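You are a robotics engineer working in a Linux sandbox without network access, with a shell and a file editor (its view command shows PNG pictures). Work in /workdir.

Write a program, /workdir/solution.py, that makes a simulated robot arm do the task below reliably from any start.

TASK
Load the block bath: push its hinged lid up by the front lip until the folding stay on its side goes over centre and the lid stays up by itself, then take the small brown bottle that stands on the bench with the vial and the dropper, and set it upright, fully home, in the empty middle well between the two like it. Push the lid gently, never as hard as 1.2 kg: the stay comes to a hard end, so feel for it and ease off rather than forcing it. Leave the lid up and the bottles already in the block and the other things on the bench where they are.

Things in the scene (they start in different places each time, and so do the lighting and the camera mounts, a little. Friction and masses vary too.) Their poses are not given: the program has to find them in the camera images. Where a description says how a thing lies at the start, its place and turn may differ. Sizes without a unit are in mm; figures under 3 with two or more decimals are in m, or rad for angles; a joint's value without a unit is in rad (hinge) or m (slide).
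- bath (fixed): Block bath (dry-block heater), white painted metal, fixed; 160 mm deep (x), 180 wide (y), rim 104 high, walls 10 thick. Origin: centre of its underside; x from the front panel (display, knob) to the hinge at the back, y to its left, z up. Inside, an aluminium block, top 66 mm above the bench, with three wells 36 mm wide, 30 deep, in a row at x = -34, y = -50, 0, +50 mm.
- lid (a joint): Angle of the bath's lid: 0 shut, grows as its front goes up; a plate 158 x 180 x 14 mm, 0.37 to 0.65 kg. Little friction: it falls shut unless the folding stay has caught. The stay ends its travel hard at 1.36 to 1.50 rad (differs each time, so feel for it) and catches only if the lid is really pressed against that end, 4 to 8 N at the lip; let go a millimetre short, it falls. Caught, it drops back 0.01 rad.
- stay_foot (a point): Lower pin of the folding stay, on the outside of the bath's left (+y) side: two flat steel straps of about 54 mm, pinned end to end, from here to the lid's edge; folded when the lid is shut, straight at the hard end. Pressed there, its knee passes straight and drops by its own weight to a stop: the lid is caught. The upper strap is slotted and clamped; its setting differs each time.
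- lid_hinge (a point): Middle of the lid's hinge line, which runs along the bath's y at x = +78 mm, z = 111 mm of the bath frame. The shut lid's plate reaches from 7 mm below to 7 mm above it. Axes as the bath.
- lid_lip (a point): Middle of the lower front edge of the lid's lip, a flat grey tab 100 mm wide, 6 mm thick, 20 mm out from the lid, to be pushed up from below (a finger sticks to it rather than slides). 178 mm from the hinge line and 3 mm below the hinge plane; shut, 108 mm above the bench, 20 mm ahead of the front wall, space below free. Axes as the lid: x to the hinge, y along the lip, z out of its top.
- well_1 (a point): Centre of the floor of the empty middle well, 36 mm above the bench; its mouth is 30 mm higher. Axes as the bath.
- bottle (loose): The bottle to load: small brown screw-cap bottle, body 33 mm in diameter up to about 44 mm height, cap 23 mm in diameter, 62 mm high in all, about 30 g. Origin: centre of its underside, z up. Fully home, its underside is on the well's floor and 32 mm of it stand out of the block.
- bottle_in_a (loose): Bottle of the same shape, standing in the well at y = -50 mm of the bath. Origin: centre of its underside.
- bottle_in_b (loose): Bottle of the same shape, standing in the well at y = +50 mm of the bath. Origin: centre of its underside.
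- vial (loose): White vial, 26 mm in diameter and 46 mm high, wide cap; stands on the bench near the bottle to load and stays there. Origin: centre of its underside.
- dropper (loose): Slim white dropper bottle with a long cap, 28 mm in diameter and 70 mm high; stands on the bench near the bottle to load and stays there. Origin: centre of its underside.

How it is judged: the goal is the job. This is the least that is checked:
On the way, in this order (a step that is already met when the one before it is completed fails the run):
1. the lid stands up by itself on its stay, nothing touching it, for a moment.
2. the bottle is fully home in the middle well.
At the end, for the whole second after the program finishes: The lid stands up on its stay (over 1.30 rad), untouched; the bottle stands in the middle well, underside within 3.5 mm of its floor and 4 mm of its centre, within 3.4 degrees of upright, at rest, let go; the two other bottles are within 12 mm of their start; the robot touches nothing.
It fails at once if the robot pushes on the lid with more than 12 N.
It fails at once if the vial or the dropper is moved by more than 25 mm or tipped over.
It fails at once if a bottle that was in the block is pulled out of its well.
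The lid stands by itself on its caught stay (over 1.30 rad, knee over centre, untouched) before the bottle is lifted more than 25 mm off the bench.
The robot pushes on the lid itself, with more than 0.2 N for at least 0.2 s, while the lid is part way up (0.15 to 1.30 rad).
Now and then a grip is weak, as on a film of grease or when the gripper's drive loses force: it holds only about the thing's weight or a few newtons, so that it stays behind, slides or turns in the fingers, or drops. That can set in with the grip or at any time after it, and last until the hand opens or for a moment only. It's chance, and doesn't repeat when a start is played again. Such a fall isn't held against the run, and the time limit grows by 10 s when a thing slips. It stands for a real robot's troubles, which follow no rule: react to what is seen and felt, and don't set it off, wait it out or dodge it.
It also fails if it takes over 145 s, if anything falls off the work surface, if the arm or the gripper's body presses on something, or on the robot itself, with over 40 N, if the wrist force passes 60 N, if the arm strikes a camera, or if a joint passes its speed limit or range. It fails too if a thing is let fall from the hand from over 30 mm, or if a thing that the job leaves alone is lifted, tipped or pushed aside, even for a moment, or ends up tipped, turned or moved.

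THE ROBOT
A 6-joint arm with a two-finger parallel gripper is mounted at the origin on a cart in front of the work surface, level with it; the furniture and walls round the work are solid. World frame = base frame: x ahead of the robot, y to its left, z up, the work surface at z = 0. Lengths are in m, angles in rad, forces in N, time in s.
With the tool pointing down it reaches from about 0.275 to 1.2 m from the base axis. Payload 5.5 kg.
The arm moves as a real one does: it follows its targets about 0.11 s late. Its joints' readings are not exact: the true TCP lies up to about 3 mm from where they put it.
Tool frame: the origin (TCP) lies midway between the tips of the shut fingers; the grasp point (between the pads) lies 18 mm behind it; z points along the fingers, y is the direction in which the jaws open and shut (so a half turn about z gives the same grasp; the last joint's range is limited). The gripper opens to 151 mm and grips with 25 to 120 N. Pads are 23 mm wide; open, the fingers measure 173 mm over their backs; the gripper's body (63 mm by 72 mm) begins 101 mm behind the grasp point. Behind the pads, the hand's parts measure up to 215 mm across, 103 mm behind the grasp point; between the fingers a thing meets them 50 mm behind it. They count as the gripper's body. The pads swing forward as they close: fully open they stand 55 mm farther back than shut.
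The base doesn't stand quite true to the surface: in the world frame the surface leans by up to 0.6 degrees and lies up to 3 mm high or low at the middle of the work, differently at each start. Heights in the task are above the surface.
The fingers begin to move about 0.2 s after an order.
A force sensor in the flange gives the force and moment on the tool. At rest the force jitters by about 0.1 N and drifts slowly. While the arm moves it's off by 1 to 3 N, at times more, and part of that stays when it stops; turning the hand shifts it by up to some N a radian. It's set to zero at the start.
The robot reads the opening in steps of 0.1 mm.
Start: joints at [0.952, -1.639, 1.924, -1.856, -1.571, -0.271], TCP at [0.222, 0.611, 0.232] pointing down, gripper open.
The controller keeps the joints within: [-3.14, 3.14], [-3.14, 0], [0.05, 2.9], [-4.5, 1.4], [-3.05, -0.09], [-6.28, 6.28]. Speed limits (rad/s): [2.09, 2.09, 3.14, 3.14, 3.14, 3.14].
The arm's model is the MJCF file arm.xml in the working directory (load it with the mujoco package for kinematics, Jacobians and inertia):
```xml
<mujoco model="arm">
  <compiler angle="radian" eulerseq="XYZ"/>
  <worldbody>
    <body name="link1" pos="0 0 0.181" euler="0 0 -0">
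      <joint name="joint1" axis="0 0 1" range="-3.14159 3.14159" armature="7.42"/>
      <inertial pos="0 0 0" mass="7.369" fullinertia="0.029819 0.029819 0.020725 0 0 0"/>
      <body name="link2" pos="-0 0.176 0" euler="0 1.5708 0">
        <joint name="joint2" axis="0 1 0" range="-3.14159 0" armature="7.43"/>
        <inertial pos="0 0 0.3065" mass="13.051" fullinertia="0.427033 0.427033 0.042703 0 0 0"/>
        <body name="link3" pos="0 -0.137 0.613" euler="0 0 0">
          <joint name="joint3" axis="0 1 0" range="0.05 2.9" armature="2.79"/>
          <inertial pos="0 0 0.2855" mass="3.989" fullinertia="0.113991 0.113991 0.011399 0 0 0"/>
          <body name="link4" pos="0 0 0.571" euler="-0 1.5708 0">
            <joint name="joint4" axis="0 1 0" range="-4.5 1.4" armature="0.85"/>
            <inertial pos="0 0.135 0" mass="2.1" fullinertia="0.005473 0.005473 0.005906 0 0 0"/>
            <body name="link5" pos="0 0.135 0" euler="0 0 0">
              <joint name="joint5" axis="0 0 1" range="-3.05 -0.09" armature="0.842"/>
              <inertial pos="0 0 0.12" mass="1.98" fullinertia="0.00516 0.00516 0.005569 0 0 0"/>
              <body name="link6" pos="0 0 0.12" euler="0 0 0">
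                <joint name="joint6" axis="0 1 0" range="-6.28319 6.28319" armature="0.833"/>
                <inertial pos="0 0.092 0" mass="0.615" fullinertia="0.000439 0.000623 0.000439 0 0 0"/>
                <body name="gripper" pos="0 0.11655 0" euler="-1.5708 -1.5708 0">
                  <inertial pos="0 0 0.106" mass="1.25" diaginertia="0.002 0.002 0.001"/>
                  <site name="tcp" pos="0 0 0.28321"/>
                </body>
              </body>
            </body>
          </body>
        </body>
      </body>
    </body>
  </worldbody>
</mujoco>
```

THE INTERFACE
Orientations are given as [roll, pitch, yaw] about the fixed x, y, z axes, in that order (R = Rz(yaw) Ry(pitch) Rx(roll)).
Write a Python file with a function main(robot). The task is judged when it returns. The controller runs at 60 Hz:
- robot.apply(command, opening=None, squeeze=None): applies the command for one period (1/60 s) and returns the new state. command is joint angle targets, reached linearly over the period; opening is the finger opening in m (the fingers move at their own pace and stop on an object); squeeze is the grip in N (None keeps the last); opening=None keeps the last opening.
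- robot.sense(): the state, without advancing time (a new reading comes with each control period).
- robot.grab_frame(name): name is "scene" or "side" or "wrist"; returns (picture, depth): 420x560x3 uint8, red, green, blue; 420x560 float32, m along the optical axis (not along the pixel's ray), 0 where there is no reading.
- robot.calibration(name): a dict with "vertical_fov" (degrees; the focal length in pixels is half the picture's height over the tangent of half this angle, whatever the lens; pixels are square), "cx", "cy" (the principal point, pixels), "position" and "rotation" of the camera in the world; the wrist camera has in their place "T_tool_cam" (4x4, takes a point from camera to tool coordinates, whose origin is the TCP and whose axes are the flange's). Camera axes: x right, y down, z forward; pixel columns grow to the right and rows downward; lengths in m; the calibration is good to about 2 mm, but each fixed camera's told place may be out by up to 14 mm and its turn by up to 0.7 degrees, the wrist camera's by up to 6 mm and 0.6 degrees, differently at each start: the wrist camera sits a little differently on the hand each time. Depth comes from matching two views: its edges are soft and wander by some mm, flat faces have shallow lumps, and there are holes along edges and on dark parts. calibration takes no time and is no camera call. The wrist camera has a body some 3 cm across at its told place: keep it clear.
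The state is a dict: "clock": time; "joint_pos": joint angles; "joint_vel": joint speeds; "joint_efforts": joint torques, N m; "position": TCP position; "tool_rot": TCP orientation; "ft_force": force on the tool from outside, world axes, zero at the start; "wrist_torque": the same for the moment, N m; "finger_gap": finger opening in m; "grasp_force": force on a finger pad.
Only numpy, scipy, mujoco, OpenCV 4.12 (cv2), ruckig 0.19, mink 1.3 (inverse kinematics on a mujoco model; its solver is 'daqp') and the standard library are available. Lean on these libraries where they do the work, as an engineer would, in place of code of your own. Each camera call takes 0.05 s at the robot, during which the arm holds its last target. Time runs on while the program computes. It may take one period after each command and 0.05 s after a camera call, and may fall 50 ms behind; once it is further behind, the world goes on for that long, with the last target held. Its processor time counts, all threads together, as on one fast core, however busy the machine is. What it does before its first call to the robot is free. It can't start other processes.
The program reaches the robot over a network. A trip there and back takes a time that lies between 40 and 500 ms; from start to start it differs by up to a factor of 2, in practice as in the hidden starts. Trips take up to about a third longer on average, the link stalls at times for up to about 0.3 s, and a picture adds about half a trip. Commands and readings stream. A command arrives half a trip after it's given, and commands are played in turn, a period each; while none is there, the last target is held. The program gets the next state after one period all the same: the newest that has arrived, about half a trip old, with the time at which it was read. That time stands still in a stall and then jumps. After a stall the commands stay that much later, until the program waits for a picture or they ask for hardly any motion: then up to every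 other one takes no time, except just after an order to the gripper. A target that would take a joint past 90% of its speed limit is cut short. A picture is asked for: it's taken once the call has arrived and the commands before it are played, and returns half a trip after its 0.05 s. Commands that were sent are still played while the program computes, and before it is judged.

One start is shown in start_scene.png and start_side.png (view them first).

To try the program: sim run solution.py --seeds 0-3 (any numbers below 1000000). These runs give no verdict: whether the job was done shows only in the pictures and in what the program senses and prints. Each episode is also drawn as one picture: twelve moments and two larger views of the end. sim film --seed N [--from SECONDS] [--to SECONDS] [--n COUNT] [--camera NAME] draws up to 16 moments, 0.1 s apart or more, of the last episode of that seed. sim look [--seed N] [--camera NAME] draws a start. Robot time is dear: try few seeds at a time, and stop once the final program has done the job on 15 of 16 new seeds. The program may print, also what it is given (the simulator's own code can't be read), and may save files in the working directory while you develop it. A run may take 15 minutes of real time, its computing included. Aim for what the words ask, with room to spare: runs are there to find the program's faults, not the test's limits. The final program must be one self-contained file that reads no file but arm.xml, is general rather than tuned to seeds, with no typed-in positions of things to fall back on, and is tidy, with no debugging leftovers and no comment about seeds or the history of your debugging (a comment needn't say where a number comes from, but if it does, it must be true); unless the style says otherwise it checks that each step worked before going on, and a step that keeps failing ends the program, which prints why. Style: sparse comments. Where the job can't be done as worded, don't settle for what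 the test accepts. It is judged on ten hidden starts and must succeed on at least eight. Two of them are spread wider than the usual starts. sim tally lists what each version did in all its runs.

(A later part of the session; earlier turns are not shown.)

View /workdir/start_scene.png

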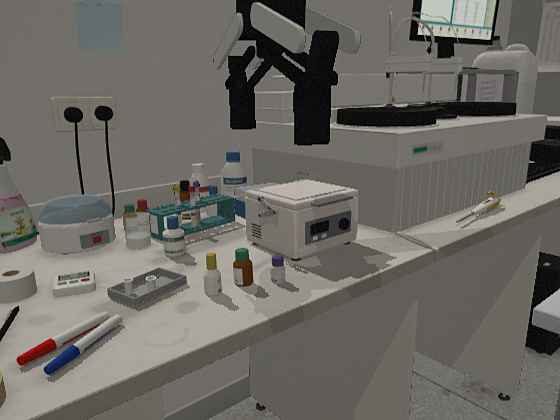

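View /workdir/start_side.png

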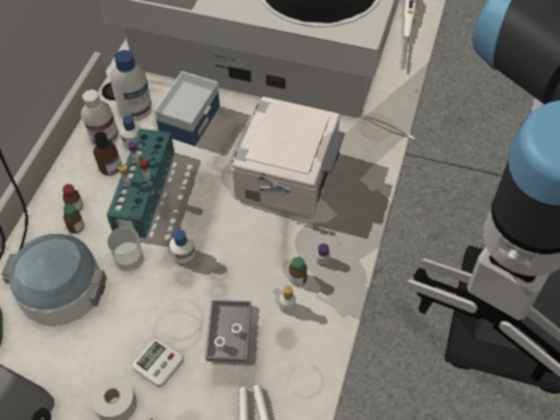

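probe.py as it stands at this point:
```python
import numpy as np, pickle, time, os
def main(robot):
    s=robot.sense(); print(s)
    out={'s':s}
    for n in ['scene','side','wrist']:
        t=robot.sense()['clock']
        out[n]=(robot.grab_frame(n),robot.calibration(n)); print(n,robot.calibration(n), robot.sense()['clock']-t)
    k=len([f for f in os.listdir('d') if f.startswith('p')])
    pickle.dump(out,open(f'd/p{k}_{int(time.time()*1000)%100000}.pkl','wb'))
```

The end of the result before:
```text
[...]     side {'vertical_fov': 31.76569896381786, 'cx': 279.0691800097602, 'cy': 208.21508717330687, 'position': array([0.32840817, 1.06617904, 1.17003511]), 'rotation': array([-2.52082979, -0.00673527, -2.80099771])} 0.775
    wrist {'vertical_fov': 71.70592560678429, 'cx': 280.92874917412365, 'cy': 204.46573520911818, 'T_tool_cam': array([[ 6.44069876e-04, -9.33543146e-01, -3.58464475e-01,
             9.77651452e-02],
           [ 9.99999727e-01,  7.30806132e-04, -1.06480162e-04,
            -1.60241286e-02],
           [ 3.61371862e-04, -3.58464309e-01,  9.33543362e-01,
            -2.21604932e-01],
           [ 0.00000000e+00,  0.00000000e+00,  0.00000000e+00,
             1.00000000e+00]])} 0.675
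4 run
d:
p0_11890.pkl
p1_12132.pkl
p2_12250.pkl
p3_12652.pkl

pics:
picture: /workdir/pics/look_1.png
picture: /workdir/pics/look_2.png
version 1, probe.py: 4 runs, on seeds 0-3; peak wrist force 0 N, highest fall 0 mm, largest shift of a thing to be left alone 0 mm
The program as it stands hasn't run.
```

```bash
cd /workdir; cat > v.py <<'E'
import numpy as np,pickle,glob,cv2
from scipy.spatial.transform import Rotation as Ro
def cloud(fr,cal,s):
    im,d=fr; f=210/np.tan(np.radians(cal['vertical_fov'])/2)
    v,u=np.mgrid[:420,:560]
    P=np.stack([(u-cal['cx'])/f*d,(v-cal['cy'])/f*d,d],-1)
    if 'T_tool_cam' in cal:
        T=np.eye(4);T[:3,:3]=Ro.from_euler('xyz',s['tool_rot']).as_matrix();T[:3,3]=s['position'];T=T@cal['T_tool_cam'];R,p=T[:3,:3],T[:3,3]
    else: R,p=Ro.from_euler('xyz',cal['rotation']).as_matrix(),cal['position']
    return P@R.T+p
if __name__=='__main__':
  rows=[];tops=[]
  for fn in sorted(glob.glob('d/p*.pkl')):
    o=pickle.load(open(fn,'rb')); r=[];t=[]
    for n in ['scene','side','wrist']:
        r.append(o[n][0][0][...,::-1])
        P=cloud(*o[n],o['s']); ok=o[n][0][1]>0
        img=np.zeros((500,560,3),np.uint8); Q=P[ok]; Q=Q[Q[:,2]<.2];Q=Q[np.argsort(Q[:,2])]
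        a=((1.0-Q[:,0])*500).astype(int);b=((0.95-Q[:,1])*500).astype(int);m=(a>=0)&(a<500)&(b>=0)&(b<560)
        c=cv2.applyColorMap(np.clip((Q[:,2]+.02)/.16*255,0,255).astype(np.uint8)[:,None],cv2.COLORMAP_JET)[:,0]
        img[a[m],b[m]]=c[m];t.append(img)
    rows.append(np.hstack(r));tops.append(np.hstack(t))
  cv2.imwrite('pics/a.png',np.vstack(rows));cv2.imwrite('pics/b.png',np.vstack(tops))
E
python v.py
```

View /workdir/pics/a.png

View /workdir/pics/b.png

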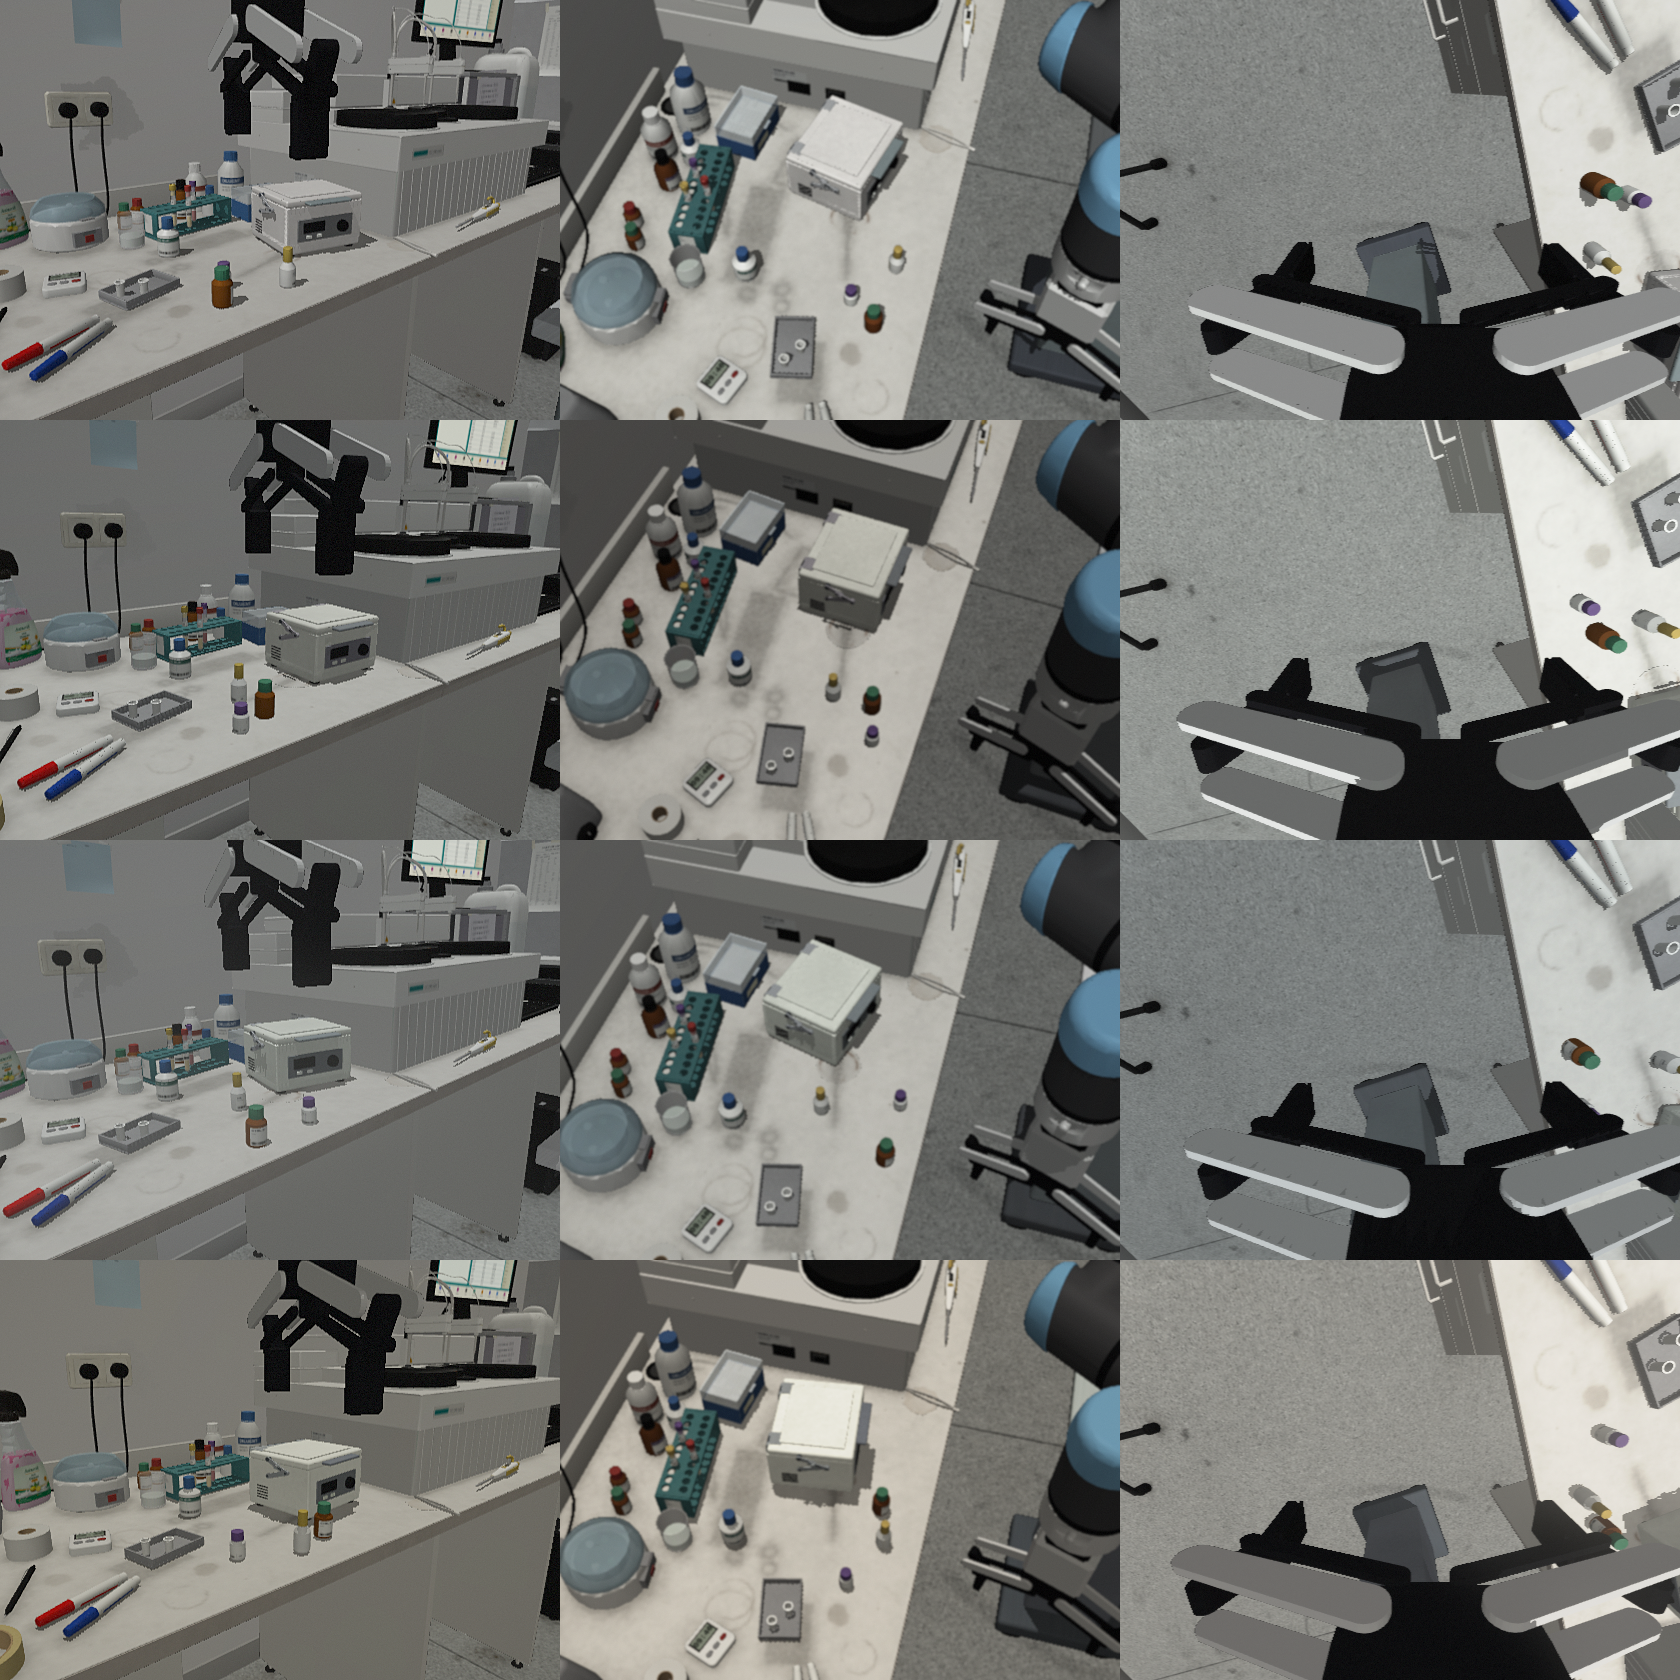

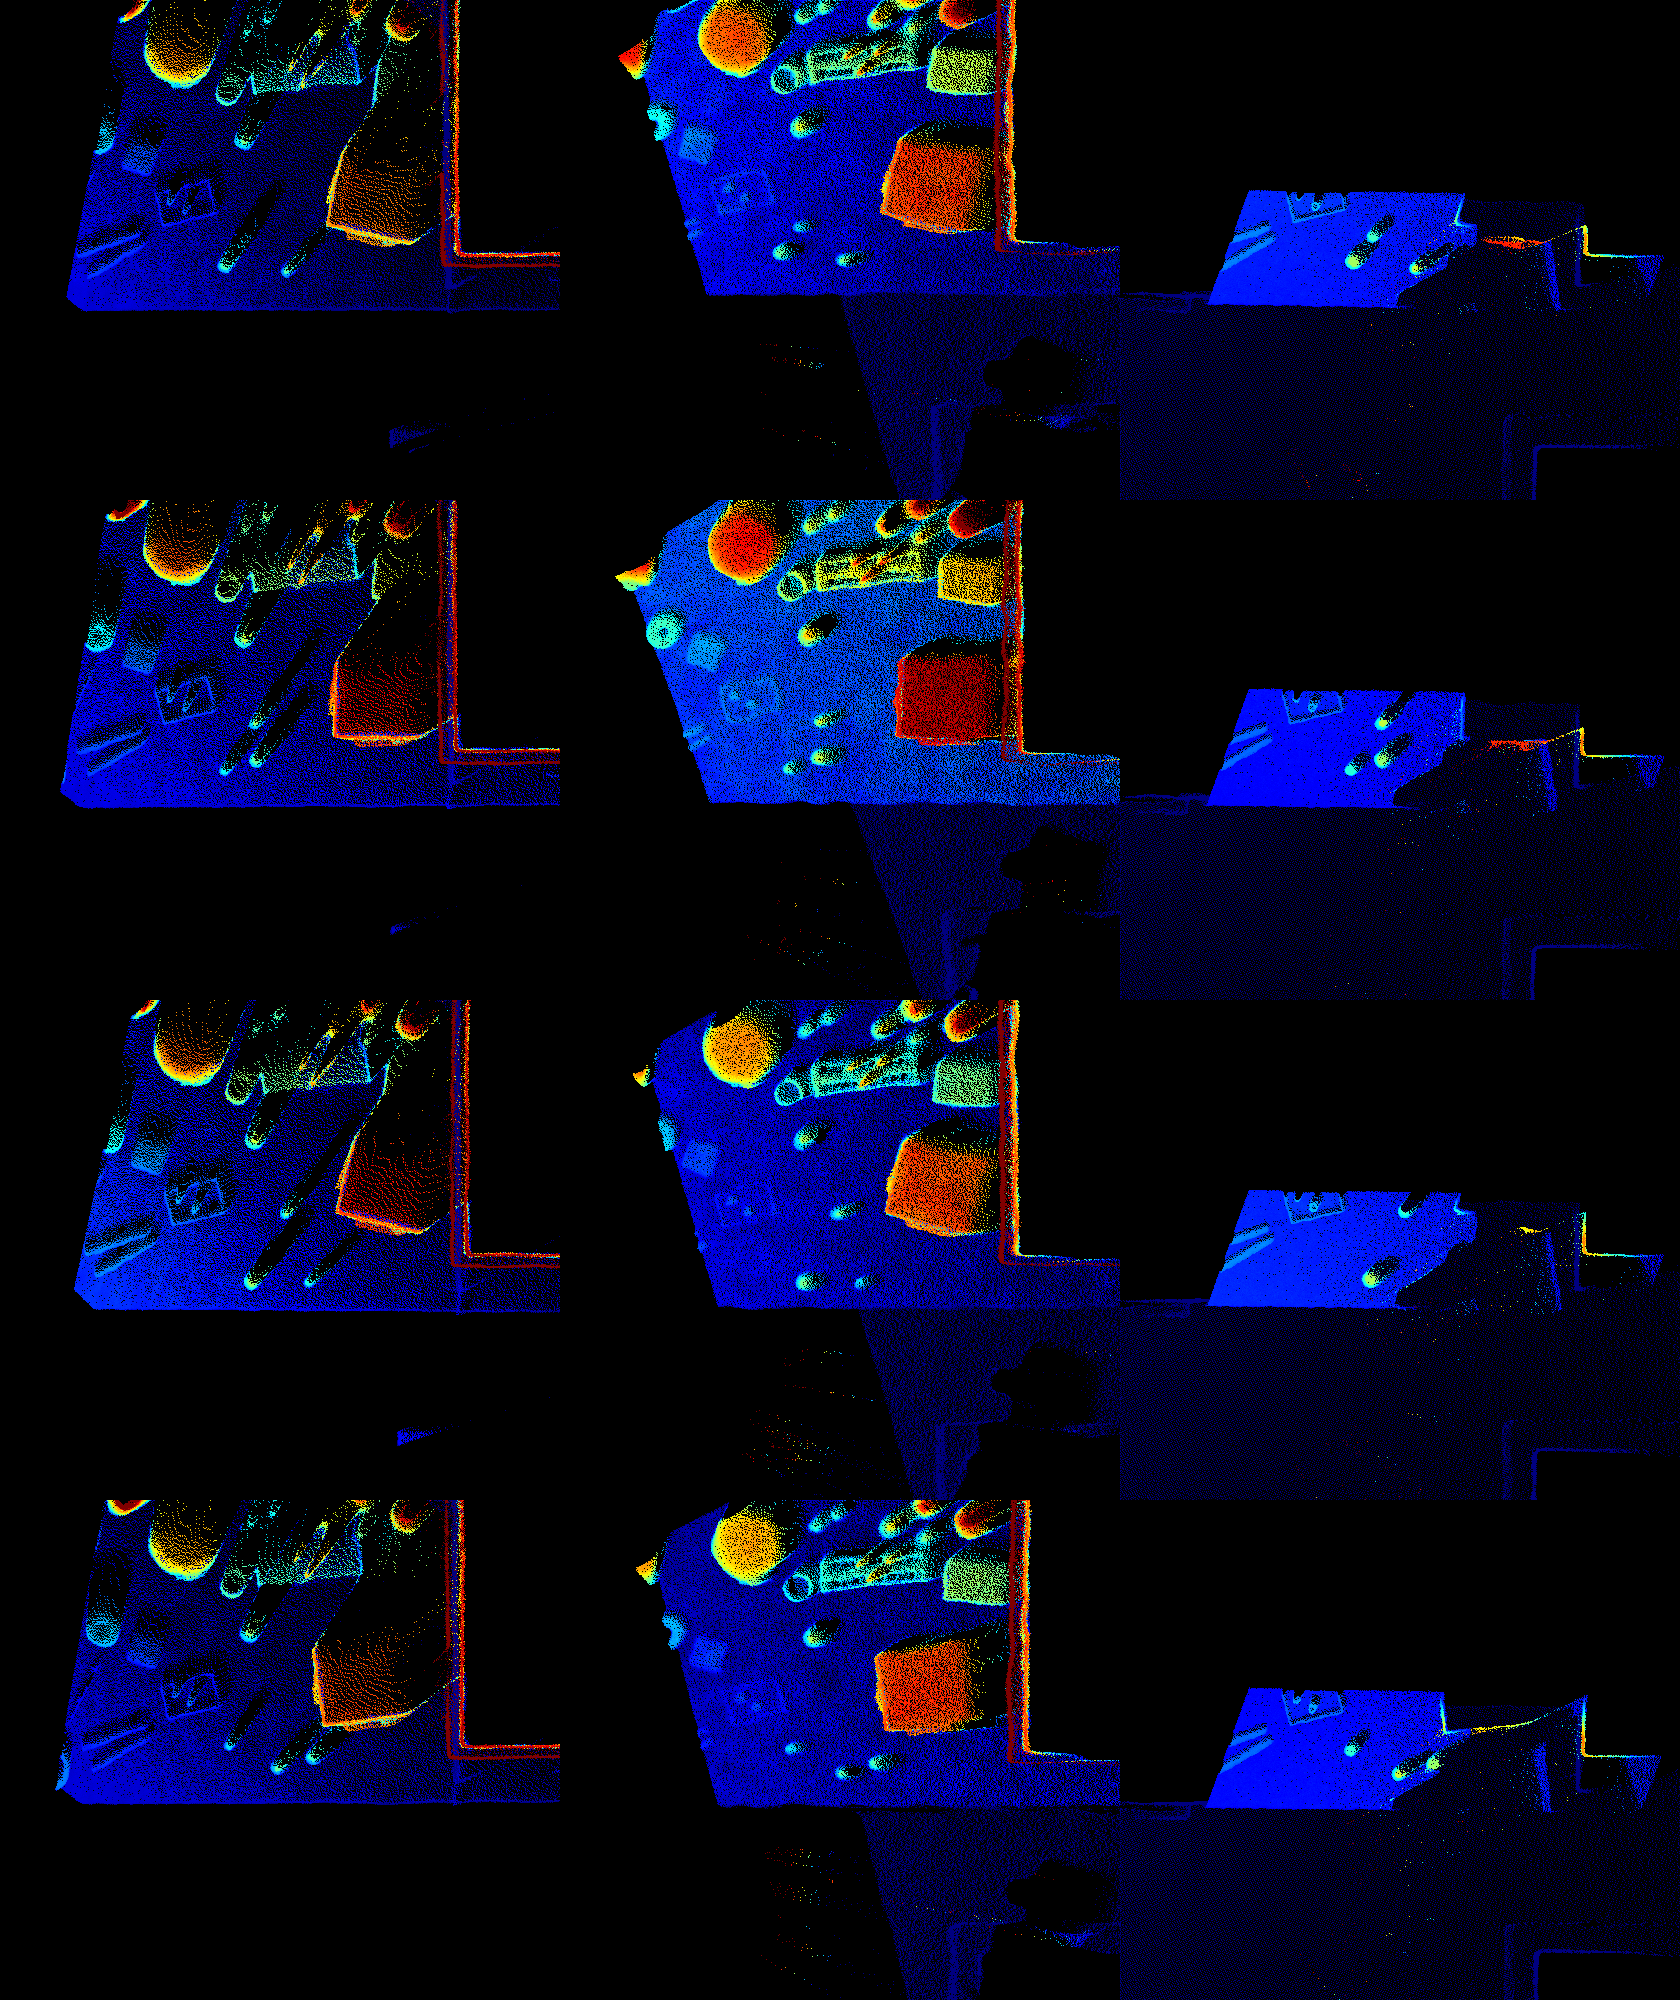

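```bash
cd /workdir; cat > k.py <<'E'
import numpy as np,pickle,glob,cv2,mujoco
from v import *
o=pickle.load(open(sorted(glob.glob('d/p*.pkl'))[1],'rb'))
Q=np.vstack([cloud(*o[n],o['s'])[o[n][0][1]>0] for n in ['scene','side']])
np.set_printoptions(linewidth=200,precision=2,suppress=True)
print('y:',np.arange(.3,-.5,-.05))
for x in np.arange(1.0,.3,-.05):
    print('%.2f'%x,[int(100*np.max(Q[(abs(Q[:,0]-x)<.025)&(abs(Q[:,1]-y)<.025),2],initial=-.01)) for y in np.arange(.3,-.5,-.05)])
m=mujoco.MjModel.from_xml_path('arm.xml');d=mujoco.MjData(m)
def ik(p,R,q):
    q=q.copy();J=np.zeros((6,6))
    for i in range(200):
        d.qpos[:]=q;mujoco.mj_kinematics(m,d);mujoco.mj_comPos(m,d);mujoco.mj_jacSite(m,d,J[:3],J[3:],0)
        e=np.r_[p-d.site_xpos[0],Ro.from_matrix(R@d.site_xmat[0].reshape(3,3).T).as_rotvec()]
        if abs(e).max()<1e-6:return q
        dq=J.T@np.linalg.solve(J@J.T+1e-4*np.eye(6),e);q+=dq*min(1,.2/abs(dq).max())
    return q*np.nan
q0=np.array([0.2,-1.639,1.924,-1.856,-1.571,-0.271])
for lip in [(.52,.19),(.46,.16)]:
 for tilt in [25,35,45,55]:
  for yaw in [15,0,-15,-30,-45,-60]:
    t,y=np.radians([tilt,yaw]);z=np.array([np.cos(t)*np.cos(y),np.cos(t)*np.sin(y),-np.sin(t)])
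    yy=np.array([-np.sin(y),np.cos(y),0]);R=np.c_[np.cross(yy,z),yy,z]
    q=ik(np.r_[lip,.09],R,q0);print(lip,tilt,yaw,q,d.xpos[4],d.xpos[5])
E
python k.py
```

```text
y: [ 0.3   0.25  0.2   0.15  0.1   0.05  0.   -0.05 -0.1  -0.15 -0.2  -0.25 -0.3  -0.35 -0.4  -0.45]
1.00 [9, 14, 14, 32, 55, 53, 15, 37, 36, -1, -1, -1, -1, -1, -1, 54]
0.95 [11, 11, 11, 49, 54, 31, 36, 35, 32, 45, 45, -1, -1, 53, -1, -1]
0.90 [11, 9, 31, 52, 28, 30, 37, 34, 45, 45, -1, -1, 42, -1, -1, 57]
0.85 [11, 40, 51, 51, 21, 37, 31, 43, 45, -1, 50, -1, -1, -1, 55, 52]
0.80 [2, 42, 49, 9, 36, 25, 43, 44, 31, 35, 49, 35, 49, 47, 52, 53]
0.75 [32, 50, 10, 9, 22, 42, 25, 27, 33, 34, 27, 50, 49, 51, 52, 47]
0.70 [49, 23, 36, 19, 42, 42, 28, 47, 27, 27, 46, 48, 40, 50, 41, 35]
0.65 [47, 36, 20, 42, 18, 28, 46, 46, 27, 27, 39, 40, 40, 38, 39, 36]
0.60 [13, 13, 40, 40, 28, 28, 28, 27, 27, 27, 39, 39, 26, 26, 39, 27]
0.55 [22, 21, 41, 44, 43, 27, 28, 28, 27, 27, 26, 24, 23, 23, 26, 26]
0.50 [45, 40, 20, 43, 11, 24, 28, 28, 26, 26, 23, 23, 23, 23, 23, 26]
0.45 [39, 29, 2, 2, 1, 24, 24, 24, 24, 22, 22, 22, 22, 22, 21, 22]
0.40 [41, 1, 1, 1, 1, 1, 1, 1, 1, 1, 1, 2, 2, 2, 2, 1]
0.35 [-1, -1, -1, -1, -1, -1, -1, -1, -1, -1, -1, -1, -1, -1, -1, -1]
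(0.52, 0.19) 25 15 [nan nan nan nan nan nan] [0.05 0.02 0.16] [0.12 0.13 0.16]
(0.52, 0.19) 25 0 [ 0.1  -0.89  2.94 -4.75 -1.66 -3.1 ] [0.12 0.05 0.15] [0.11 0.19 0.15]
(0.52, 0.19) 25 -15 [ 0.48 -1.09  2.78 -4.27 -2.23 -2.77] [0.18 0.13 0.16] [0.11 0.25 0.16]
(0.52, 0.19) 25 -30 [ 0.64 -1.18  2.64 -3.73 -2.55 -2.36] [0.21 0.21 0.18] [0.13 0.32 0.18]
(0.52, 0.19) 25 -45 [ 0.69 -1.29  2.5  -2.97 -2.7  -1.78] [0.26 0.27 0.24] [0.17 0.37 0.24]
(0.52, 0.19) 25 -60 [ 0.69 -1.32  2.3  -2.22 -2.68 -1.2 ] [0.34 0.33 0.3 ] [0.25 0.43 0.3 ]
(0.52, 0.19) 35 15 [-0.38 -1.59  3.02 -3.84 -1.05 -3.55] [0.08 0.01 0.23] [0.13 0.13 0.23]
(0.52, 0.19) 35 0 [ 0.08 -1.44  2.91 -4.   -1.64 -3.1 ] [0.13 0.05 0.22] [0.12 0.18 0.22]
(0.52, 0.19) 35 -15 [ 0.4  -1.42  2.77 -3.77 -2.1  -2.72] [0.18 0.12 0.23] [0.13 0.24 0.23]
(0.52, 0.19) 35 -30 [ 0.56 -1.43  2.64 -3.37 -2.38 -2.32] [0.22 0.19 0.25] [0.15 0.3  0.25]
(0.52, 0.19) 35 -45 [ 0.62 -1.44  2.49 -2.85 -2.51 -1.85] [0.27 0.24 0.29] [0.19 0.35 0.29]
(0.52, 0.19) 35 -60 [ 0.63 -1.41  2.32 -2.33 -2.52 -1.39] [0.34 0.29 0.34] [0.26 0.4  0.34]
(0.52, 0.19) 45 15 [-0.25 -1.93  2.87 -3.23 -1.22 -3.52] [0.13 0.01 0.29] [0.16 0.14 0.29]
(0.52, 0.19) 45 0 [ 0.07 -1.77  2.82 -3.4  -1.62 -3.1 ] [0.16 0.05 0.29] [0.15 0.18 0.29]
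(0.52, 0.19) 45 -15 [ 0.31 -1.67  2.72 -3.32 -1.97 -2.71] [0.2  0.11 0.3 ] [0.16 0.23 0.3 ]
(0.52, 0.19) 45 -30 [ 0.46 -1.61  2.6  -3.07 -2.2  -2.32] [0.24 0.16 0.31] [0.18 0.28 0.31]
(0.52, 0.19) 45 -45 [ 0.53 -1.56  2.47 -2.73 -2.32 -1.92] [0.29 0.21 0.34] [0.22 0.33 0.34]
(0.52, 0.19) 45 -60 [ 0.55 -1.51  2.32 -2.37 -2.36 -1.54] [0.35 0.26 0.38] [0.28 0.37 0.38]
(0.52, 0.19) 55 15 [-0.15 -1.97  2.73 -2.9  -1.34 -3.49] [0.18 0.01 0.35] [0.2  0.15 0.35]
(0.52, 0.19) 55 0 [ 0.05 -1.89  2.7  -3.   -1.6  -3.1 ] [0.2  0.05 0.35] [0.19 0.18 0.35]
(0.52, 0.19) 55 -15 [ 0.23 -1.8   2.63 -2.96 -1.85 -2.73] [0.23 0.09 0.35] [0.2  0.23 0.35]
(0.52, 0.19) 55 -30 [ 0.35 -1.72  2.54 -2.81 -2.03 -2.36] [0.27 0.14 0.37] [0.22 0.27 0.37]
(0.52, 0.19) 55 -45 [ 0.42 -1.65  2.44 -2.6  -2.14 -2.  ] [0.31 0.18 0.39] [0.25 0.3  0.39]
(0.52, 0.19) 55 -60 [ 0.45 -1.59  2.32 -2.36 -2.18 -1.66] [0.36 0.21 0.41] [0.3  0.34 0.41]
(0.46, 0.16) 25 15 [nan nan nan nan nan nan] [-0.01  0.08  0.17] [0.09 0.17 0.17]
(0.46, 0.16) 25 0 [nan nan nan nan nan nan] [0.03 0.04 0.15] [0.05 0.17 0.15]
(0.46, 0.16) 25 -15 [ 0.48 -1.02  2.89 -4.45 -2.23 -2.77] [0.12 0.1  0.16] [0.05 0.22 0.16]
(0.46, 0.16) 25 -30 [ 0.68 -1.22  2.75 -3.76 -2.58 -2.31] [0.16 0.18 0.19] [0.07 0.28 0.19]
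(0.46, 0.16) 25 -45 [ 0.73 -1.38  2.6  -2.92 -2.7  -1.7 ] [0.21 0.24 0.24] [0.12 0.34 0.24]
(0.46, 0.16) 25 -60 [ 0.72 -1.4   2.4  -2.18 -2.67 -1.14] [0.28 0.3  0.3 ] [0.2 0.4 0.3]
(0.46, 0.16) 35 15 [nan nan nan nan nan nan] [-0.02  0.13  0.29] [0.1  0.19 0.29]
(0.46, 0.16) 35 0 [-0.11 -1.49  3.07 -4.1  -1.48 -3.21] [0.05 0.03 0.22] [0.06 0.17 0.22]
(0.46, 0.16) 35 -15 [ 0.38 -1.49  2.89 -3.83 -2.08 -2.74] [0.12 0.09 0.23] [0.07 0.22 0.23]
(0.46, 0.16) 35 -30 [ 0.58 -1.51  2.75 -3.37 -2.39 -2.29] [0.17 0.16 0.25] [0.09 0.27 0.25]
(0.46, 0.16) 35 -45 [ 0.65 -1.54  2.59 -2.82 -2.52 -1.81] [0.22 0.21 0.3 ] [0.13 0.32 0.3 ]
(0.46, 0.16) 35 -60 [ 0.65 -1.51  2.42 -2.31 -2.52 -1.35] [0.28 0.26 0.34] [0.2  0.37 0.34]
(0.46, 0.16) 45 15 [-0.57 -2.61  2.94 -2.49 -1.02 -3.8 ] [0.03 0.03 0.31] [0.1  0.14 0.31]
(0.46, 0.16) 45 0 [-0.08 -2.08  2.93 -3.2  -1.51 -3.2 ] [0.08 0.03 0.29] [0.09 0.17 0.29]
(0.46, 0.16) 45 -15 [ 0.27 -1.83  2.83 -3.27 -1.94 -2.74] [0.14 0.08 0.29] [0.1  0.21 0.29]
(0.46, 0.16) 45 -30 [ 0.46 -1.74  2.71 -3.05 -2.2  -2.32] [0.18 0.13 0.31] [0.12 0.25 0.31]
(0.46, 0.16) 45 -45 [ 0.54 -1.68  2.57 -2.7  -2.33 -1.91] [0.23 0.18 0.34] [0.16 0.3  0.34]
(0.46, 0.16) 45 -60 [ 0.56 -1.61  2.43 -2.35 -2.36 -1.52] [0.29 0.23 0.38] [0.22 0.34 0.38]
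(0.46, 0.16) 55 15 [-0.34 -2.3   2.81 -2.61 -1.24 -3.65] [0.1  0.01 0.36] [0.14 0.14 0.36]
(0.46, 0.16) 55 0 [-0.06 -2.14  2.8  -2.84 -1.54 -3.19] [0.12 0.03 0.35] [0.13 0.17 0.35]
(0.46, 0.16) 55 -15 [ 0.18 -1.98  2.73 -2.89 -1.82 -2.77] [0.16 0.07 0.35] [0.14 0.2  0.35]
(0.46, 0.16) 55 -30 [ 0.33 -1.87  2.64 -2.78 -2.02 -2.38] [0.2  0.11 0.37] [0.16 0.24 0.37]
(0.46, 0.16) 55 -45 [ 0.42 -1.78  2.54 -2.58 -2.14 -2.01] [0.25 0.15 0.39] [0.19 0.28 0.39]
(0.46, 0.16) 55 -60 [ 0.45 -1.7   2.43 -2.35 -2.18 -1.66] [0.3  0.19 0.41] [0.24 0.31 0.41]
```

```bash
cd /workdir; cat > base.py <<'E'
"""Load the block bath: push the lid up onto its stay, then stand the brown bottle in the middle well."""
import cv2
import mink
import mujoco
import numpy as np
from ruckig import InputParameter, Ruckig, Trajectory
from scipy import ndimage
from scipy.optimize import least_squares
from scipy.spatial.transform import Rotation

cv2.setNumThreads(1)

DT = 1 / 60
X, Y, Z = np.eye(3)
LID_TOP, LID_DEPTH, LID_WIDTH = 0.118, 0.158, 0.180


class Failure(Exception):
    pass


def unit(v):
    return v / np.linalg.norm(v)


def turn(axis, angle):
    return Rotation.from_rotvec(np.asarray(axis) * angle).as_matrix()


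def pointing_down(yaw):
    """Tool rotation with the fingers down and the camera's side towards the given heading."""
    return turn(Z, yaw) @ np.diag([1.0, -1.0, -1.0])


def profile(distance, speed, accel):
    """Fractions of a jerk-limited rest-to-rest move, one for each control period."""
    if distance < 1e-6:
        return np.ones(1)
    inp, traj = InputParameter(1), Trajectory(1)
    inp.current_position, inp.target_position = [0.0], [distance]
    inp.max_velocity, inp.max_acceleration, inp.max_jerk = [speed], [accel], [8 * accel]
    Ruckig(1).calculate(inp, traj)
    times = np.minimum(np.arange(1, np.ceil(traj.duration / DT) + 1) * DT, traj.duration)
    return np.array([traj.at_time(t)[0][0] for t in times]) / distance


class Arm:
    LOW = np.array([-3.14, -3.14, 0.05, -4.5, -3.05, -6.28])
    HIGH = np.array([3.14, 0.0, 2.9, 1.4, -0.09, 6.28])

    def __init__(self, robot):
        self.model = mujoco.MjModel.from_xml_path("arm.xml")
        self.config = mink.Configuration(self.model)
        self.task = mink.FrameTask("tcp", "site", position_cost=1.0, orientation_cost=0.3)
        self.robot = robot
        self.state = robot.sense()
        self.q = np.array(self.state["joint_pos"])
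        self.p, self.R = self.forward(self.q)

    def forward(self, q):
        self.config.update(q)
        pose = self.config.get_transform_frame_to_world("tcp", "site")
        return pose.translation().copy(), pose.rotation().as_matrix()

    def inverse(self, p, R, seed):
        """Joint angles near the seed for a tool pose, or None if out of range."""
        self.config.update(seed)
        self.task.set_target(mink.SE3.from_rotation_and_translation(mink.SO3.from_matrix(R), p))
        for _ in range(40):
            step = mink.solve_ik(self.config, [self.task], 1.0, "daqp", damping=1e-7, limits=[])
            size = np.abs(step).max()
            self.config.integrate_inplace(step, min(1.0, 0.4 / max(size, 1e-9)))
            if size < 1e-3:
                q = self.config.q.copy()
                return q if np.all(q > self.LOW + 0.03) and np.all(q < self.HIGH - 0.03) else None
        return None

    @property
    def force(self):
        return np.array(self.state["ft_force"])

    @property
    def position(self):
        return np.array(self.state["position"])

    def step(self, p=None, R=None, **grip):
        """One control period, towards a new pose if one is given."""
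        if p is not None:
            R = self.R if R is None else R
            q = self.inverse(p, R, self.q)
            if q is None or np.abs(q - self.q).max() > 0.06:
                raise Failure("a pose on the way is out of the arm's reach")
            self.q, self.p, self.R = q, np.array(p), R
        self.state = self.robot.apply(self.q, **grip)

    def move(self, p, R=None, speed=0.3, accel=0.8, spin=1.8, watch=None):
        """Straight move. Stops and returns False as soon as watch() is true."""
        p0, R0 = self.p, self.R
        rotvec = np.zeros(3) if R is None else Rotation.from_matrix(R @ R0.T).as_rotvec()
        length = max(np.linalg.norm(p - p0), np.linalg.norm(rotvec) * speed / spin)
        for s in profile(length, speed, accel):
            self.step(p0 + s * (p - p0), turn(rotvec, s) @ R0)
            if watch is not None and watch():
                return False
        return True

    def wait(self, seconds, **grip):
        for _ in range(max(1, round(seconds / DT))):
            self.step(**grip)

    def settle(self):
        """Wait until the readings show the arm at rest on its last target."""
        for _ in range(150):
            self.step()
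            if (np.abs(self.state["joint_pos"] - self.q).max() < 4e-4
                    and np.abs(self.state["joint_vel"]).max() < 6e-3):
                return

    def look(self, name="wrist"):
        if name == "wrist":
            self.settle()
        picture, depth = self.robot.grab_frame(name)
        return View(picture, depth, self.robot.calibration(name), self.state)


class View:
    """One picture with its camera pose and a world point for each pixel."""

    def __init__(self, picture, depth, calibration, state):
        self.raw = (picture, depth, calibration, state)
        self.picture, self.depth = picture, depth
        self.focal = picture.shape[0] / 2 / np.tan(np.radians(calibration["vertical_fov"]) / 2)
        self.centre = np.array([calibration["cx"], calibration["cy"]])
        if "T_tool_cam" in calibration:
            mount = np.array(calibration["T_tool_cam"])
            tool = Rotation.from_euler("xyz", state["tool_rot"]).as_matrix()
            self.R, self.origin = tool @ mount[:3, :3], state["position"] + tool @ mount[:3, 3]
        else:
            self.R = Rotation.from_euler("xyz", calibration["rotation"]).as_matrix()
            self.origin = np.array(calibration["position"])
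        rows, cols = np.indices(depth.shape)
        self.points = self.origin + self.rays(np.dstack([cols, rows])) * depth[..., None]
        jump = cv2.morphologyEx(depth, cv2.MORPH_GRADIENT, np.ones((3, 3), np.uint8))
        self.valid = (depth > 0) & (jump < 0.03 * depth)

    def rays(self, pixels):
        xy = (pixels - self.centre) / self.focal
        return xy @ self.R[:, :2].T + self.R[:, 2]

    def project(self, points):
        local = (points - self.origin) @ self.R
        return local[..., :2] / local[..., 2:] * self.focal + self.centre


def fit_bench(view):
    """Plane z = a x + b y + c through the bench top."""
    pts = view.points[::4, ::4][view.valid[::4, ::4]]
    pts = pts[np.abs(pts[:, 2]) < 0.04]
    counts, edges = np.histogram(pts[:, 2], 20)
    plane = np.array([0, 0, edges[counts.argmax()] + 0.002])
    design = np.c_[pts[:, :2], np.ones(len(pts))]
    for band in (0.012, 0.008, 0.005, 0.003):
        near = np.abs(pts[:, 2] - design @ plane) < band
        plane = np.linalg.lstsq(design[near], pts[near, 2], rcond=None)[0]
    return plane


def heights(points, plane):
    return points[..., 2] - points[..., :2] @ plane[:2] - plane[2]


def find_lid(view):
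    """Centre and heading of the shut lid, from the flat patch of its size and height."""
    cell = 0.004
    h = heights(view.points, fit_bench(view))
    xy = view.points[view.valid & (np.abs(h - LID_TOP) < 0.008)][:, :2]
    low = xy.min(0) - 0.02
    index = ((xy - low) / cell).astype(int)
    grid = np.zeros(index.max(0) + 6, np.uint8)
    grid[tuple(index.T)] = 1
    grid = cv2.morphologyEx(grid, cv2.MORPH_CLOSE, np.ones((2, 2), np.uint8), anchor=(0, 0))
    grid = cv2.morphologyEx(grid, cv2.MORPH_OPEN, cv2.getStructuringElement(cv2.MORPH_ELLIPSE, (7, 7)))
    labels, count = ndimage.label(grid)
    areas = np.bincount(labels.ravel(), minlength=2)[1:] * cell ** 2 / (LID_DEPTH * LID_WIDTH)
    best = np.abs(areas - 1).argmin()
    if not 0.55 < areas[best] < 1.5:
        return None
    centre, _, angle = cv2.minAreaRect(xy[labels[tuple(index.T)] == best + 1].astype(np.float32))
    return np.array(centre), np.radians((angle + 45) % 90 - 45)
E
cat > t1.py <<'E'
from base import *
import pickle,glob,time
for fn in sorted(glob.glob('d/p*.pkl')):
    o=pickle.load(open(fn,'rb'))
    for n in ['side','scene']:
        t=time.time();v=View(*o[n][0],o[n][1],o['s']);print(n,fit_bench(v),find_lid(v),time.time()-t)
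        hsv=cv2.cvtColor(v.picture,cv2.COLOR_RGB2HSV);h=heights(v.points,fit_bench(v))
        m=(hsv[...,0]>60)&(hsv[...,0]<90)&(hsv[...,1]>80)&(v.depth>0)&(h>.02)&(h<.09)
        l,c=ndimage.label(m)
        for i in range(1,c+1):
            if (l==i).sum()>15: print('   ',(l==i).sum(),np.median(v.points[l==i],0).round(3),np.median(hsv[l==i],0),np.median(h[l==i]).round(3))
class Rb:
    def sense(s): return o['s']
    def apply(s,q,**k): return o['s']
a=Arm(Rb());t=time.time();a.move(a.p+[.2,0,0]);print(time.time()-t,a.forward(a.q)[0]-a.p)
E
python t1.py
```

```text
side [ 0.01130474  0.01497404 -0.01804398] (array([0.62195903, 0.20331033]), np.float64(-0.17798531407855717)) 0.0701897144317627
    113 [0.965 0.465 0.053] [ 74. 108.  86.] 0.054
    125 [0.495 0.508 0.051] [ 74. 108.  99.] 0.056
scene [ 0.00404142  0.01716422 -0.02122976] (array([0.57438767, 0.21255253]), np.float64(-0.5532124611297075)) 0.028058528900146484
    62 [0.939 0.455 0.043] [ 75. 124.  81.] 0.052
    103 [0.969 0.68  0.018] [ 75. 191.  52.] 0.024
    23 [0.705 0.456 0.026] [ 81. 104.  50.] 0.036
    183 [0.466 0.501 0.045] [ 76. 124.  91.] 0.055
side [ 0.01353075 -0.00794851  0.00525341] (array([0.59387517, 0.18339467]), np.float64(0.03141021655207323)) 0.05312633514404297
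    20 [0.857 0.358 0.077] [89. 97. 79.] 0.063
    115 [0.949 0.447 0.068] [ 73. 105.  70.] 0.054
    17 [0.846 0.416 0.076] [89. 93. 79.] 0.063
    117 [0.485 0.432 0.066] [ 73. 106.  84.] 0.057
scene [ 0.01416337 -0.00163007 -0.00931793] (array([0.58395165, 0.20151193]), np.float64(0.03152871473701415)) 0.02959895133972168
    69 [0.946 0.46  0.056] [ 75. 121.  62.] 0.053
    46 [0.986 0.667 0.027] [ 76.  192.5  61. ] 0.024
    20 [0.961 0.721 0.043] [ 76.  147.5  70. ] 0.04
    72 [0.964 0.706 0.027] [ 75.  163.5  62. ] 0.024
    20 [0.709 0.458 0.037] [ 81. 102.  50.] 0.037
    132 [0.479 0.439 0.049] [ 76. 124.  66.] 0.053
side [-0.0074748   0.01095579 -0.00846271] (array([0.62006307, 0.19463278]), np.float64(-0.2609378551865088)) 0.027848005294799805
    120 [0.939 0.458 0.046] [ 73.5 106.   78. ] 0.056
    124 [0.436 0.465 0.052] [ 73. 106.  90.] 0.059
scene [-0.00694161  0.01517833 -0.00168641] None 0.0316619873046875
    27 [0.942 0.439 0.051] [76. 86. 78.] 0.053
    41 [0.981 0.648 0.025] [ 73. 108.  71.] 0.023
    38 [0.969 0.673 0.025] [ 72.5 113.   70. ] 0.024
    44 [0.439 0.443 0.064] [ 75.  86. 120.] 0.062
side [-0.01153821 -0.00380013 -0.00121793] (array([0.61885142, 0.2193291 ]), np.float64(0.12495538518846336)) 0.11414837837219238
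    2165 [0.85  0.338 0.042] [88. 94. 89.] 0.055
    23 [0.888 0.301 0.046] [88. 90. 94.] 0.059
    115 [0.948 0.438 0.043] [ 71. 103.  89.] 0.057
    106 [0.476 0.318 0.048] [ 71. 104. 101.] 0.056
scene [-0.00527443  0.0064624  -0.0095262 ] (array([0.61360228, 0.2380726 ]), np.float64(0.13808485258633807)) 0.03105926513671875
    744 [0.859 0.335 0.048] [ 88. 107.  81.] 0.06
    63 [0.955 0.448 0.041] [ 73. 124.  71.] 0.053
    104 [0.987 0.672 0.014] [ 74. 182.  63.] 0.024
    22 [0.973 0.711 0.031] [ 74.  143.5  70.5] 0.041
    21 [0.72  0.446 0.026] [ 79. 100.  54.] 0.036
    134 [0.485 0.326 0.046] [ 73. 119.  73.] 0.056
0.017713546752929688 [ 2.13407070e-12 -1.70258252e-11 -6.99212910e-12]
```

```bash
cd /workdir; cat > tail1.py <<'E'

import pickle,time
def main(robot):
    arm=Arm(robot); out={}
    def L(k,n='wrist'):
        v=arm.look(n); out[k]=v.raw; print(k,arm.state['clock'],arm.force.round(2)); return v
    v=L('side','side'); c,yaw=find_lid(v)
    ex=np.array([np.cos(yaw),np.sin(yaw),0]);ey=np.cross(Z,ex)
    hsv=cv2.cvtColor(v.picture,cv2.COLOR_RGB2HSV)
    m=(hsv[...,0]>60)&(hsv[...,0]<82)&(hsv[...,1]>80)&(v.depth>0)&(v.points[...,0]<.68)&(v.points[...,2]>.02)&(v.points[...,2]<.1)
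    b=np.median(v.points[m],0)
    C=np.r_[c,.25]
    arm.move(np.r_[b[:2],.2],pointing_down(np.pi/2)); L('b1')
    arm.move(C-.02*ex,pointing_down(yaw)); L('A')
    arm.move(C-.02*ex,pointing_down(yaw+np.pi/2)); L('C')
    arm.move(C-.02*ex,pointing_down(yaw+np.pi)); L('B')
    arm.step(opening=0.0)
    arm.wait(1.5); L('Bshut');L('scene1','scene')
    al=np.radians(40);be=np.radians(25)
    u=ex*np.cos(al)-Z*np.sin(al); tx=-(ex*np.sin(al)+Z*np.cos(al))
    tz=u*np.cos(be)-ey*np.sin(be); R=np.c_[tx,np.cross(tz,tx),tz]
    lip=np.r_[c,.108]-.1*ex
    arm.move(lip-.04*ex+.1*Z,R);arm.move(lip-.035*ex-.015*Z); L('T');L('scene2','scene');L('side2','side');print(arm.q)
    pickle.dump(out,open(f'd/s_{c[0]:.3f}.pkl','wb'))
E
cat base.py tail1.py > probe.py; sim run probe.py --seeds 0-1; ls d pics
```

```text
seed 0: ran (21.42 s, 0.15 s of it while the program computed)
  peaks (forces smoothed over 0.04 s; joint_speed as a share of its limit): {'wrist_N': 3.14, 'joint_speed': 0.66}
  printed:
    side 0.0 [0. 0. 0.]
    b1 2.5333 [-3.71  0.23 -0.35]
    A 5.6667 [ 6.24 -8.15 -0.32]
    C 8.425 [-1.93  0.23  0.19]
    B 11.2667 [-10.74  -7.43  -0.86]
    Bshut 13.5417 [-10.84  -7.55  -0.82]
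    scene1 13.5417 [-10.84  -7.55  -0.82]
    T 17.7083 [-8.03 -8.47 -6.57]
    scene2 17.7083 [-8.03 -8.47 -6.57]
    side2 17.7083 [-8.03 -8.47 -6.57]
    [ 0.71276481 -1.47594898  2.47742413 -2.70245032 -2.5135857  -2.07196836]
seed 1: ran (23.01 s, 0.07 s of it while the program computed)
  peaks (forces smoothed over 0.04 s; joint_speed as a share of its limit): {'wrist_N': 6.51, 'joint_speed': 0.62}
  printed:
    side 0.0 [0. 0. 0.]
    b1 3.125 [1.18 2.22 0.42]
    A 6.1833 [-5.96 -0.01 -0.07]
    C 9.2 [ 1.78  2.24 -0.3 ]
    B 12.2417 [-0.65  9.51  0.3 ]
    Bshut 14.5833 [-0.89  9.65 -0.11]
    scene1 14.5833 [-0.89  9.65 -0.11]
    T 18.9333 [-3.02 10.22 -0.27]
    scene2 18.9333 [-3.02 10.22 -0.27]
    side2 18.9333 [-3.02 10.22 -0.27]
    [ 0.59745005 -1.48385052  2.6985886  -3.40210058 -2.34634702 -2.70309347]
seed 0 drawn, picture: /workdir/pics/film_6_0.png
seed 1 drawn, picture: /workdir/pics/film_6_1.png
2 run
d:
p0_11890.pkl
p1_12132.pkl
p2_12250.pkl
p3_12652.pkl
s_0.619.pkl
s_0.620.pkl

pics:
a.png
b.png
film_6_0.png
film_6_1.png
look_1.png
look_2.png
```

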